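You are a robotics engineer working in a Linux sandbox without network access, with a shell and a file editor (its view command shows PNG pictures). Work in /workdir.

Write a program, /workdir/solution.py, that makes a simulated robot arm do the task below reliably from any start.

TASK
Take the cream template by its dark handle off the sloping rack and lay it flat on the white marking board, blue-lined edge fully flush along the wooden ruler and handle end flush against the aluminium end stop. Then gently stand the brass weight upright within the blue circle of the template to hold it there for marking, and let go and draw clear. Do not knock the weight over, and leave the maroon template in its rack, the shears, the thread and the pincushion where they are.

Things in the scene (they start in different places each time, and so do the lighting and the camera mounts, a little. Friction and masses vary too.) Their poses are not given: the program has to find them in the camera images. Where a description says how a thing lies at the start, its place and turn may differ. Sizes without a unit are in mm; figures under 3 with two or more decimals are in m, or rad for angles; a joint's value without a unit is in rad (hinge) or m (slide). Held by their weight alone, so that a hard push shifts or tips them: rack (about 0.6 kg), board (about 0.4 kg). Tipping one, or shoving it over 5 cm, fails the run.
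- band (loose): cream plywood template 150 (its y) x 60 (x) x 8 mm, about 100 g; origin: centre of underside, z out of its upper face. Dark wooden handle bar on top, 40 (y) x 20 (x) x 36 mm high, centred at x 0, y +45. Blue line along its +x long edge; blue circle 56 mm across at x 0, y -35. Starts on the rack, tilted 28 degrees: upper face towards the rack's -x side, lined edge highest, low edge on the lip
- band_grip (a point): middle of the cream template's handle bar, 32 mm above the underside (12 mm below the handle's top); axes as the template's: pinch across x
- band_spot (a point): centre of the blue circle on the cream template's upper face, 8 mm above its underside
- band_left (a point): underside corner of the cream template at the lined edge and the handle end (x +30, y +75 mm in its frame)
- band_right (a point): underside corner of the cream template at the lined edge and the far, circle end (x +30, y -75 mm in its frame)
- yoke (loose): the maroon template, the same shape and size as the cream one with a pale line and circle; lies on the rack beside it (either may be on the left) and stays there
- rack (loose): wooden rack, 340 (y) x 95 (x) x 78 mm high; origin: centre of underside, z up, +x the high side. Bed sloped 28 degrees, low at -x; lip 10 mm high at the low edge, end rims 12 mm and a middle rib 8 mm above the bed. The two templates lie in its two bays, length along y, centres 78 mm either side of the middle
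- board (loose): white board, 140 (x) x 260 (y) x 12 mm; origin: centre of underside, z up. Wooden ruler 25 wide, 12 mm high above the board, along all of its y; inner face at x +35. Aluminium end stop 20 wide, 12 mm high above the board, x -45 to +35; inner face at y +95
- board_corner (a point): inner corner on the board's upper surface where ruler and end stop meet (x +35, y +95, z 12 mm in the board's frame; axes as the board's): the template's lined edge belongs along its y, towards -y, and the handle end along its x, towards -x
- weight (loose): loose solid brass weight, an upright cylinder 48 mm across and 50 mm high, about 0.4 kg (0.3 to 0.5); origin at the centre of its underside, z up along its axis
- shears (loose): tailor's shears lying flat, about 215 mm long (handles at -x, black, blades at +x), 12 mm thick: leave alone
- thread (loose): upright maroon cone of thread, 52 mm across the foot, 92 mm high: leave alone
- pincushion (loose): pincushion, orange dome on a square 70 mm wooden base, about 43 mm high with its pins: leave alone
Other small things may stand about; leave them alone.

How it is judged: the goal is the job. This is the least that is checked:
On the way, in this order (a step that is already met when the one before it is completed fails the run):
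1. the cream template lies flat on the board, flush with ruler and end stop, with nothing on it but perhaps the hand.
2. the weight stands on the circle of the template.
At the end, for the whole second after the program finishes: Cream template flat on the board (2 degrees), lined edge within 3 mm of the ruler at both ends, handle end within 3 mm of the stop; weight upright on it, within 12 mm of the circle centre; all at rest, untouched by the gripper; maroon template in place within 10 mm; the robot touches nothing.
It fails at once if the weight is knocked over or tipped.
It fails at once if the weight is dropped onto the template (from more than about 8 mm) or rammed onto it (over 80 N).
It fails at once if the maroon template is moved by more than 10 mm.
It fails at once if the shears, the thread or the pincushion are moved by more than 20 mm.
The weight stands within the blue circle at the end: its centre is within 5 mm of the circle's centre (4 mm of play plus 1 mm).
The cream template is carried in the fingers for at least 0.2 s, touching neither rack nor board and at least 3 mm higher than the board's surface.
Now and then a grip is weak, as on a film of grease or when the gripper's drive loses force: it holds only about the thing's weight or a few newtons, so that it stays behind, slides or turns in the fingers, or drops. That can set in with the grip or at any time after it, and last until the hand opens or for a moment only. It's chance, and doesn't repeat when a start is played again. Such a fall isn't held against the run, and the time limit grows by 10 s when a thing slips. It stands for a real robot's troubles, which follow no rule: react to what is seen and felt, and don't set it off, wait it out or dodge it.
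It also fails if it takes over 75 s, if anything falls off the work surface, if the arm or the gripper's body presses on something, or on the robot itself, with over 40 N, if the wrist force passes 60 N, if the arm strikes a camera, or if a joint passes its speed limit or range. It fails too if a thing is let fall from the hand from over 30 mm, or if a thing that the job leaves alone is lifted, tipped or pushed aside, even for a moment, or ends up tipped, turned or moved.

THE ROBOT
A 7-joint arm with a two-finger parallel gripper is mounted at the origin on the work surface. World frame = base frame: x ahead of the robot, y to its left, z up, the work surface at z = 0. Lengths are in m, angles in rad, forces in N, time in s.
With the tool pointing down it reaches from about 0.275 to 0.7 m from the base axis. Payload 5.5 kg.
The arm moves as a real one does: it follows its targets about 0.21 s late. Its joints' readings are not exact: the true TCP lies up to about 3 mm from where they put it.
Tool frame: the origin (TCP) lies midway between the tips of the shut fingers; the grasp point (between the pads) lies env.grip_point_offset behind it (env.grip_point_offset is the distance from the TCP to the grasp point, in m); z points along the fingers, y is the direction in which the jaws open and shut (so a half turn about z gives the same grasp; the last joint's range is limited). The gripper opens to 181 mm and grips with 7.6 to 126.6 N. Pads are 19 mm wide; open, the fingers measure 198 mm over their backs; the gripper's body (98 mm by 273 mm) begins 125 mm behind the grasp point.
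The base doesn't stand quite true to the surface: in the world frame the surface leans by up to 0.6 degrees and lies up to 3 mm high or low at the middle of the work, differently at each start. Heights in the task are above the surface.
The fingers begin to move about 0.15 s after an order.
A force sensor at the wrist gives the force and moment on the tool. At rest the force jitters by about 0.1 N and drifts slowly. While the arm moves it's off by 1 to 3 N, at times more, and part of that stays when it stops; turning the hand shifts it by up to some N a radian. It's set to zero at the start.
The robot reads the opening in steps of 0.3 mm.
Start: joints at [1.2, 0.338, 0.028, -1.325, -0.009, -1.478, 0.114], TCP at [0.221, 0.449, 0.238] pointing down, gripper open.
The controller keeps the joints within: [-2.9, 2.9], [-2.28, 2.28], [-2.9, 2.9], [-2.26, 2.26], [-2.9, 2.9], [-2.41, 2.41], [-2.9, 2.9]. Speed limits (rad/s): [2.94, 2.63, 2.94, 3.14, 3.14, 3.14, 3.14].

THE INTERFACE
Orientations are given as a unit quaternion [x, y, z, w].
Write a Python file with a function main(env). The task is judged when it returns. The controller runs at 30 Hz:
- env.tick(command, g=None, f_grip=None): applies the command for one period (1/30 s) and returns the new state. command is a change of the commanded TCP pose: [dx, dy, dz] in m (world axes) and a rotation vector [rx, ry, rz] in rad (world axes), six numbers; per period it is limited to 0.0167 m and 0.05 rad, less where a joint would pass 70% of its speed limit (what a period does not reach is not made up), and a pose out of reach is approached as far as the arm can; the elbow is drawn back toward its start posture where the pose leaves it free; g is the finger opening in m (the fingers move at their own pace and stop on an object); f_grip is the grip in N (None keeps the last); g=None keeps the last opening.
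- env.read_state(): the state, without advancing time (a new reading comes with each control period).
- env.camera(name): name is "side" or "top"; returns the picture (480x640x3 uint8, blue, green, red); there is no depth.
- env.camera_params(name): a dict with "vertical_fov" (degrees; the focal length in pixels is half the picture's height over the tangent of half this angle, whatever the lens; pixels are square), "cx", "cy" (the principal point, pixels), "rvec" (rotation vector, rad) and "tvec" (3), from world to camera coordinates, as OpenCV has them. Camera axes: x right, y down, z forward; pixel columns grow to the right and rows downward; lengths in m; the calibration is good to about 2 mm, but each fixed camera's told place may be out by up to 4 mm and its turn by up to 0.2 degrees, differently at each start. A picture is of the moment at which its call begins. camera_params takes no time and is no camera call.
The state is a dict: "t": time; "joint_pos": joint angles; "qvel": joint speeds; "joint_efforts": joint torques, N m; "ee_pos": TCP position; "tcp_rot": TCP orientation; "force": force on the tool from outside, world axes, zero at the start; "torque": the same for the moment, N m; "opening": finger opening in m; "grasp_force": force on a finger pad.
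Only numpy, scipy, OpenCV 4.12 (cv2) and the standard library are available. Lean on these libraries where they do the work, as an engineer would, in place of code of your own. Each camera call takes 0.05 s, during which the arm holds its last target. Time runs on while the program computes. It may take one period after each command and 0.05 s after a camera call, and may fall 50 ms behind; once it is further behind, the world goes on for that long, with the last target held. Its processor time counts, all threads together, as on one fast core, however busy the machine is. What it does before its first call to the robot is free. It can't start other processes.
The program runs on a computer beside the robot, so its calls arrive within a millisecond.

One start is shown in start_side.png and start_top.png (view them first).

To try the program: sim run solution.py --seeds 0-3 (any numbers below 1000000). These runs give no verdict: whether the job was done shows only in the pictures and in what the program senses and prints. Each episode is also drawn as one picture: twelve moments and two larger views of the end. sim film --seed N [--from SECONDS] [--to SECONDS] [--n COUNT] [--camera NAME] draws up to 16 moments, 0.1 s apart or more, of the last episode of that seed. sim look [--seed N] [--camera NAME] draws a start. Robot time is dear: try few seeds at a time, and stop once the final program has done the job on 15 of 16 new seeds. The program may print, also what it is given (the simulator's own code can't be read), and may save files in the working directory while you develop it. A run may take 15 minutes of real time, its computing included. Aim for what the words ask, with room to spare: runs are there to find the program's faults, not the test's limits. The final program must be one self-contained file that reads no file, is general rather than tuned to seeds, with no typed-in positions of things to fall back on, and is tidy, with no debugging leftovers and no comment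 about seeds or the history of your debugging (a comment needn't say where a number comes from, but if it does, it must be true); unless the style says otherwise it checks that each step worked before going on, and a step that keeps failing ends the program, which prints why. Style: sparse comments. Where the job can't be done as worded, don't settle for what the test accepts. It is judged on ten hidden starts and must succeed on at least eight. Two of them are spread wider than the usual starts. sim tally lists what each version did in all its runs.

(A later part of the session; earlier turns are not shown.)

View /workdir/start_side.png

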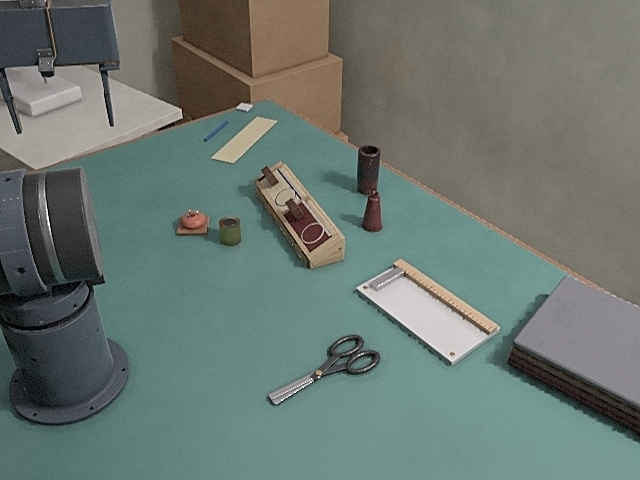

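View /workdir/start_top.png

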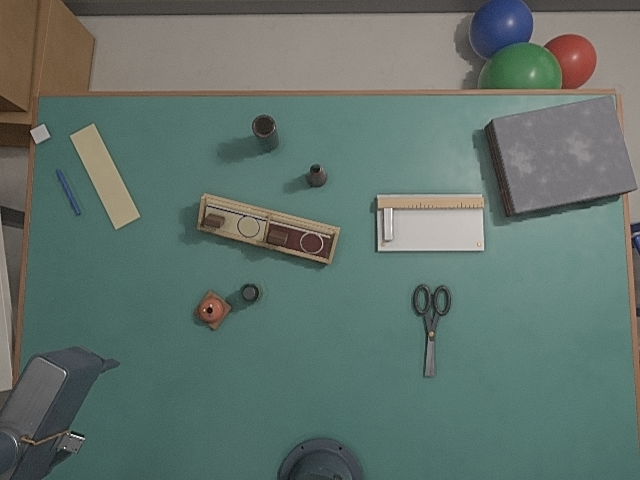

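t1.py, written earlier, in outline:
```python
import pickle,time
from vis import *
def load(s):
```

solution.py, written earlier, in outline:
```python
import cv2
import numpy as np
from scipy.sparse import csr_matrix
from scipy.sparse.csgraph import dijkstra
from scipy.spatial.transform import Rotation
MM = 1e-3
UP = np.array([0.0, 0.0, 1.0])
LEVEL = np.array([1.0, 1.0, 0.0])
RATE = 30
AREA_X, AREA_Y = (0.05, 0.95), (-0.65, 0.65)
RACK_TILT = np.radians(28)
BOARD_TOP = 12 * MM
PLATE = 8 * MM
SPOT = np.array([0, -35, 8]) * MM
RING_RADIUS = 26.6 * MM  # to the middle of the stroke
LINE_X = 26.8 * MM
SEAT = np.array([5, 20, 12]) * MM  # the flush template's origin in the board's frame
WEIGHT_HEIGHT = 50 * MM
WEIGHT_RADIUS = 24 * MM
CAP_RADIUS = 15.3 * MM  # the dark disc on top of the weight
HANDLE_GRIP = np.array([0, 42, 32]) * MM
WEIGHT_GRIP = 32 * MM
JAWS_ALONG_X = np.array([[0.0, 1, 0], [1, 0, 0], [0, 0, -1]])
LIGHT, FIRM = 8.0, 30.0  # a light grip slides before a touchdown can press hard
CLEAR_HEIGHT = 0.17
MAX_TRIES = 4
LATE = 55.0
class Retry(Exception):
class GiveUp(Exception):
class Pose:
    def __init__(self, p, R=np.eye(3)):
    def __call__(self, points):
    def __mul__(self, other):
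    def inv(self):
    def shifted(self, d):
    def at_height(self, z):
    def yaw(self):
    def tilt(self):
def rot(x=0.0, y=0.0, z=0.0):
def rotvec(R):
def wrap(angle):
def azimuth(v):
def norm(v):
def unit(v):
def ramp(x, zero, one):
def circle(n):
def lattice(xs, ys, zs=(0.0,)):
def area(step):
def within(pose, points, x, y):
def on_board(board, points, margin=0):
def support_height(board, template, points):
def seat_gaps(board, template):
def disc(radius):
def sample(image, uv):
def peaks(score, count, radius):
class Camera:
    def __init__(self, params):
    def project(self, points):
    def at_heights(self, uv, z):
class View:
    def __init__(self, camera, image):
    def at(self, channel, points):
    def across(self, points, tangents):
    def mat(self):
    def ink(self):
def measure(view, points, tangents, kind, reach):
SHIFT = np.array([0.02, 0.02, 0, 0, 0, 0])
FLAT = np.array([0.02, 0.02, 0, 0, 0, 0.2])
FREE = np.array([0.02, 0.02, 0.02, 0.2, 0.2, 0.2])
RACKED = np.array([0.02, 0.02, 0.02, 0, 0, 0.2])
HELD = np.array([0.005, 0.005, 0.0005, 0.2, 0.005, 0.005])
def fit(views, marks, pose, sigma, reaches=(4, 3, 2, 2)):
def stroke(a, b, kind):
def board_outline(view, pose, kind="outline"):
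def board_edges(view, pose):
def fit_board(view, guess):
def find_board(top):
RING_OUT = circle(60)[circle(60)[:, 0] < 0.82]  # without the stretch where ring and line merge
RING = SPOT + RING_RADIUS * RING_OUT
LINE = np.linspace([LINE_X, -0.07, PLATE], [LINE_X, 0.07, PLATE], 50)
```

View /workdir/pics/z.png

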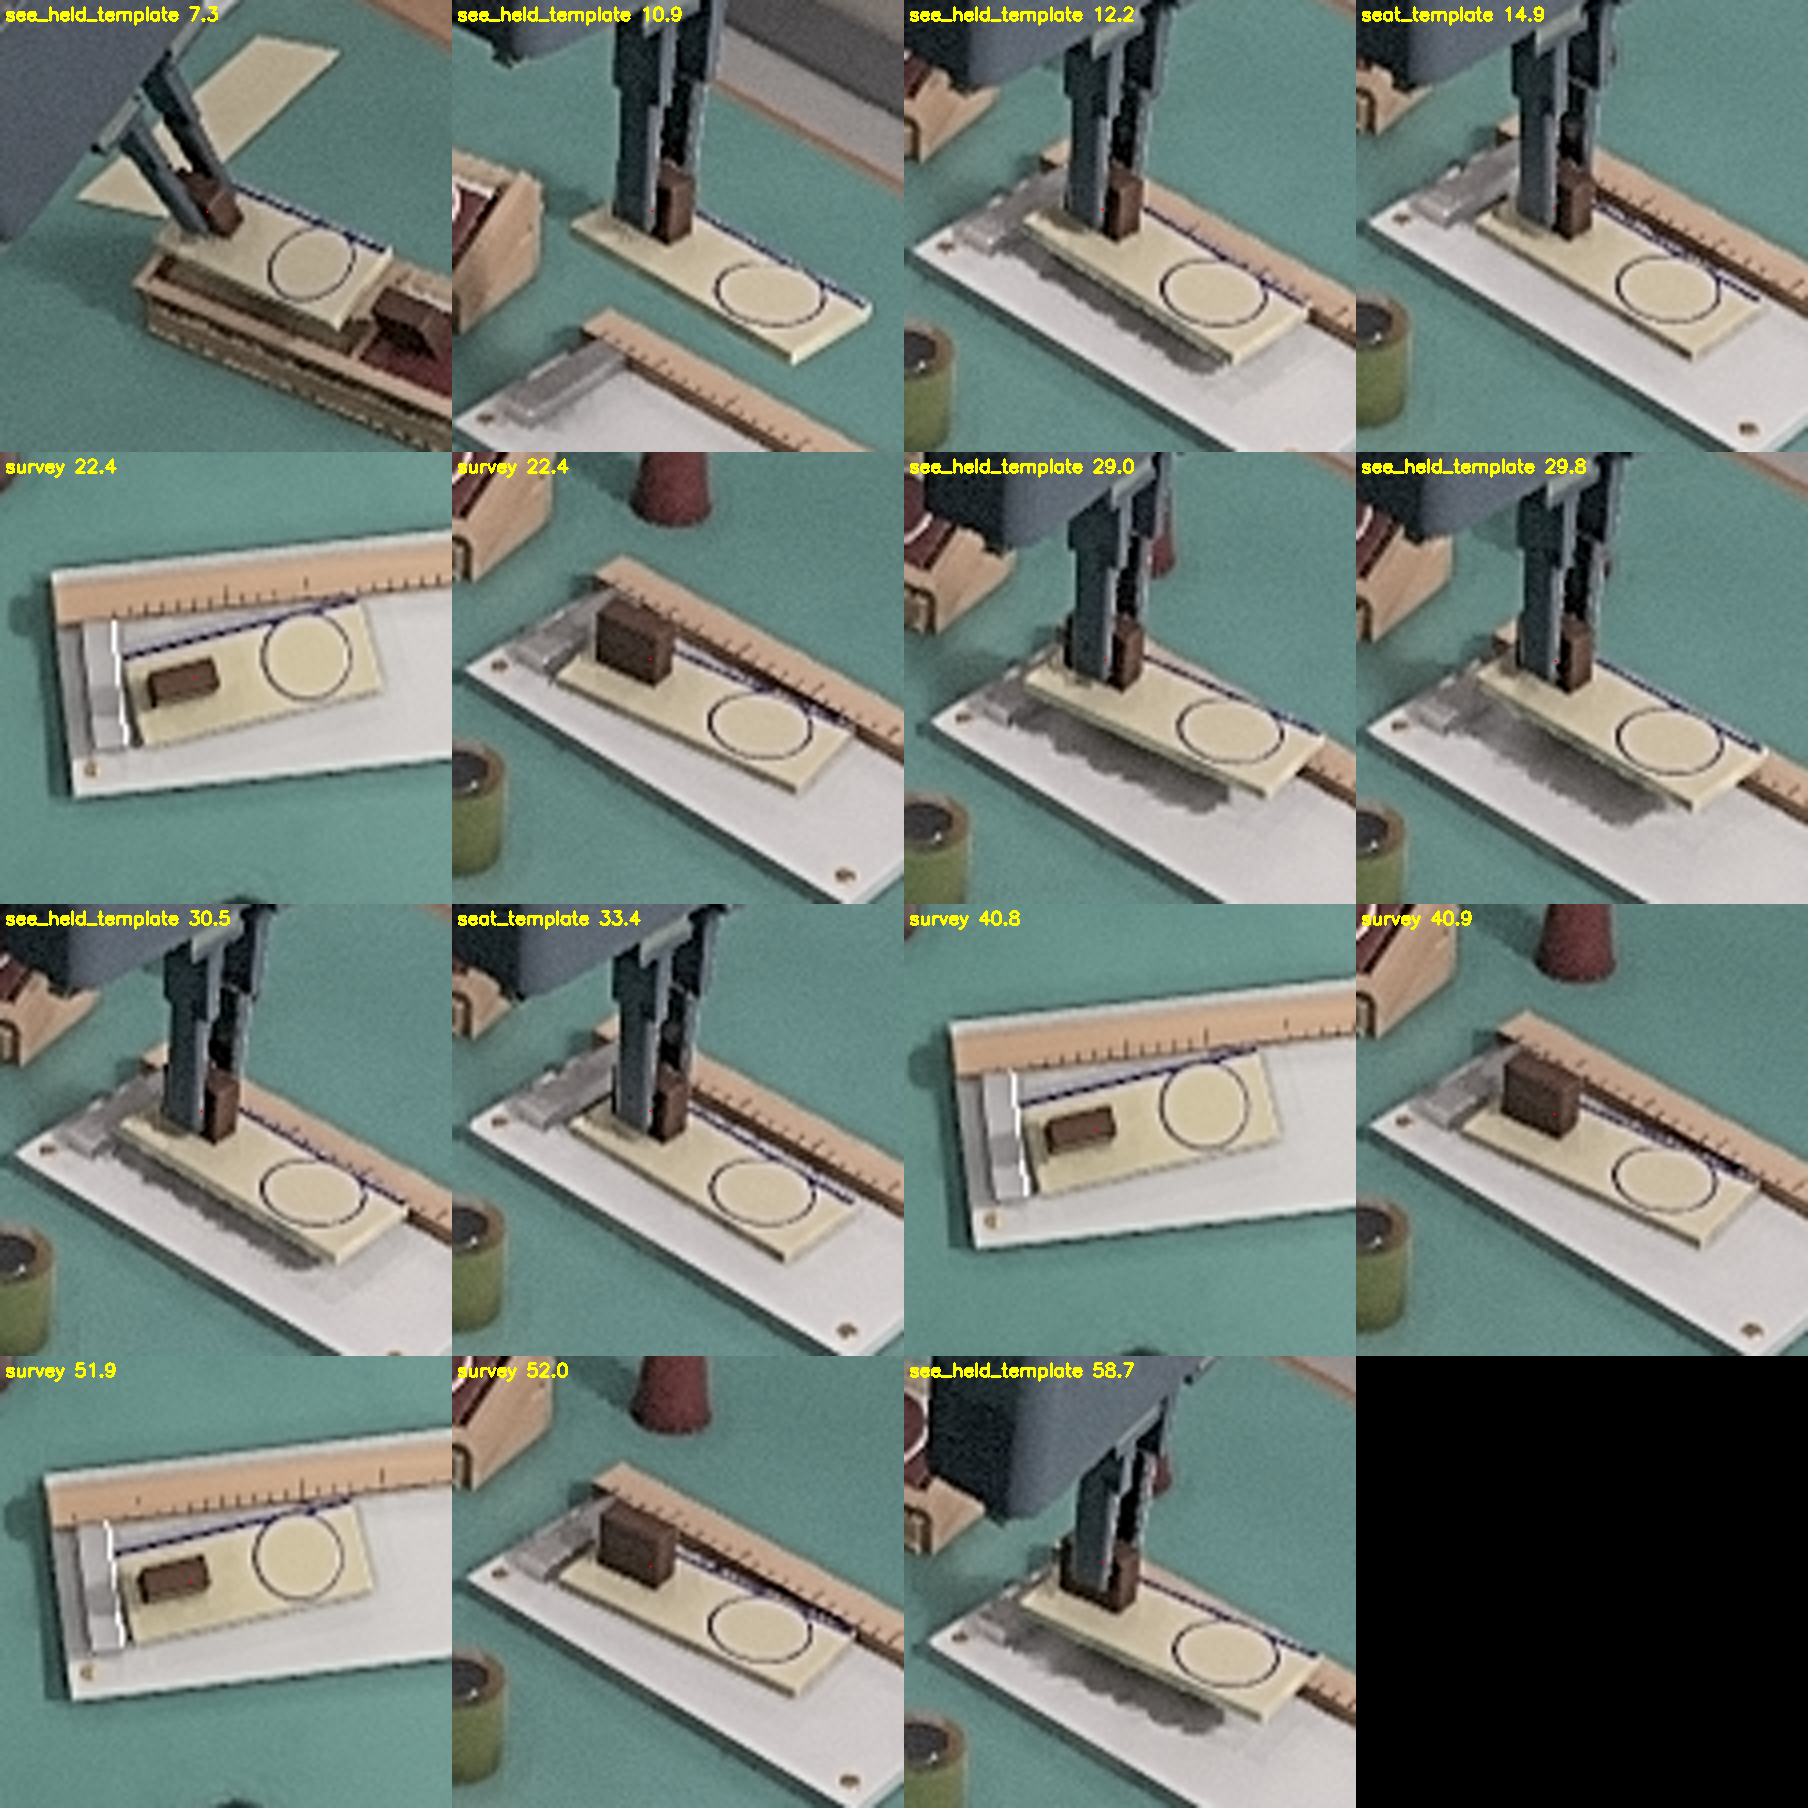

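```bash
cd /workdir; cat > t7.py <<'E'
import pickle,sys
from solution import *
from t1 import crop
np.set_printoptions(precision=1,suppress=True,linewidth=220)
d=pickle.load(open(f"data/run_43dcf876.pkl","rb"));out=[];o2=[]
dest=np.array([546.5,259.3,20])*MM
for n,tag,st,im,cen in d["pics"]:
    if st["t"]<65: continue
    c=Camera(d["cams"][n=="side"]);c.centre=cen;v=View(c,im)
    p,m=fit_weight([v],dest);print(n,st["ee_pos"]*1e3,p*1e3,m)
    out.append(crop(c,im,dest+.022*UP,np.vstack([x[0] for x in weight_marks(v,Pose(p))])+p,21,9));o2.append(crop(c,im,dest+.022*UP,dest[None],21,9))
cv2.imwrite("pics/z.png",np.vstack([np.hstack(out),np.hstack(o2)]))
E
python3 t7.py
```

View /workdir/pics/z.png

```text
side [548.1 261.2  39.8] [544.6 261.2  20. ] 0.7288135593220338
side [547.  259.6  39.8] [541.5 257.1  20. ] 0.7372881355932204
side [549.1 262.6  39.9] [544.9 262.7  20. ] 0.8050847457627118
top [226.9 444.1 234.9] [544.9 261.8  20. ] 0.75
side [224.8 445.4 235.9] [545.4 263.   20. ] 0.7542372881355932
```

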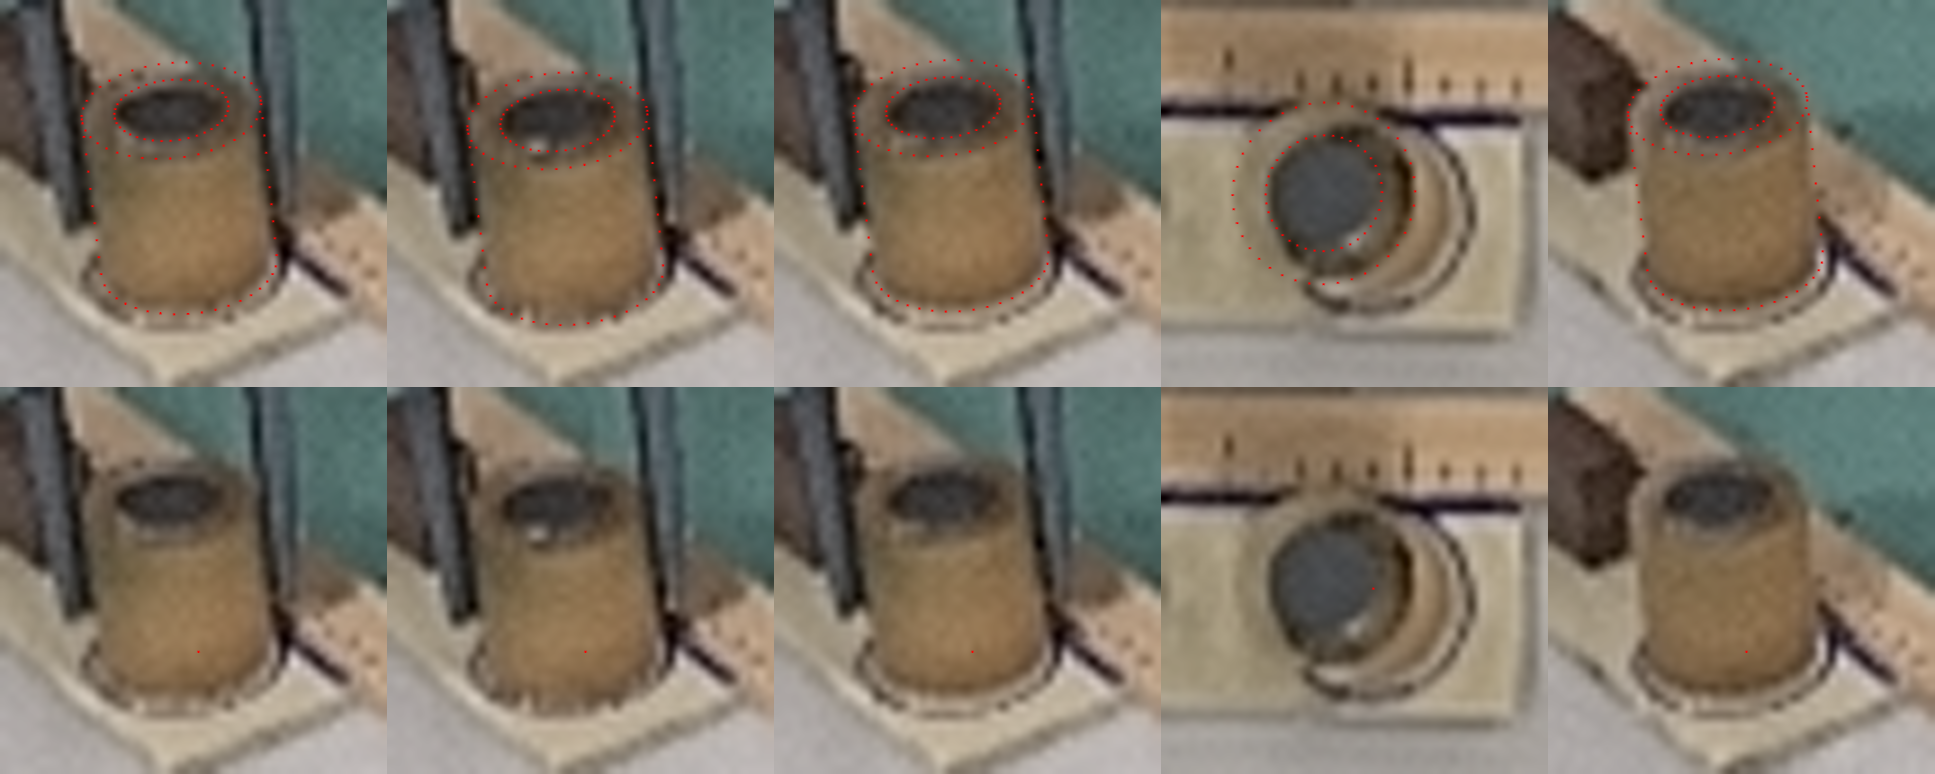

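```bash
cd /workdir; cat > t8.py <<'E'
import pickle
from solution import *
import solution
np.set_printoptions(precision=2,suppress=True,linewidth=200)
class E:
    grip_point_offset=.0115
    def __init__(s,d): s.d=d
    def read_state(s): return s.d["s"]
    def camera(s,n): return s.d[n][0]
    def camera_params(s,n): return s.d[n+"_p"]
wm=weight_marks;out=circle(40);ar=np.cross(UP,out)
res=[];prof=[]
for s in range(20):
    j=Job(E(pickle.load(open(f"data/s{s}.pkl","rb"))));j.survey();v=j.look("side")
    ref=fit([v],lambda a,b:wm(a,b)[2:],fit([v],wm,Pose(j.weight),SHIFT,(2,1.5,1))[0],SHIFT,(1.5,1,1))[0]
    e=unit((ref.p-v.camera.centre)*LEVEL);t=np.cross(UP,e);r=[]
    for mk in ([(.05*UP+.0153*out,ar,"edge")],[(.05*UP+.0147*out,ar,"edge")],[(.05*UP+.024*out,ar,"edge")],[(.05*UP+.023*out,ar,"edge")],wm(v,ref)[:1]+wm(v,ref)[3:],wm(v,ref)[:2]+wm(v,ref)[3:]):
        p=fit([v],lambda a,b:mk,ref,SHIFT,(1.5,1,1))[0].p-ref.p;r.append([p@e*1e3,p@t*1e3])
    res.append(r)
    q=[]
    for R,pts in((.0153,None),(.024,None)):
      for dirn in(e,-e,t,-t):
        sel=out@dirn>.9;P=ref(.05*UP+R*out[sel]);uv,n,val=measure(v,P,ar[sel],"edge",1.5)
        sl=np.sum((v.project(P+MM*out[sel])-v.project(P))*n,1);q.append(np.median(np.sum((uv-v.project(P))*n,1)/sl))
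    prof.append(q)
res=np.array(res);print(np.c_[res.mean(0),res.std(0),np.abs(res-res.mean(0)).max(0)]);print(np.mean(prof,0),np.std(prof,0))
E
python3 t8.py
```

```text
[[-0.55 -0.16  0.47  0.32  0.89  0.82]
 [ 0.03 -0.    0.48  0.29  1.16  0.67]
 [-0.18 -0.08  0.48  0.33  1.03  0.74]
 [ 0.35 -0.21  0.57  0.29  1.59  0.54]
 [-0.47 -0.08  0.55  0.16  1.1   0.38]
 [-0.37 -0.09  0.49  0.2   1.08  0.56]]
[-0.94 -1.14 -0.67 -0.25  0.09 -0.11 -0.42 -0.28] [0.58 1.79 0.38 0.57 0.81 0.75 0.46 0.45]
```

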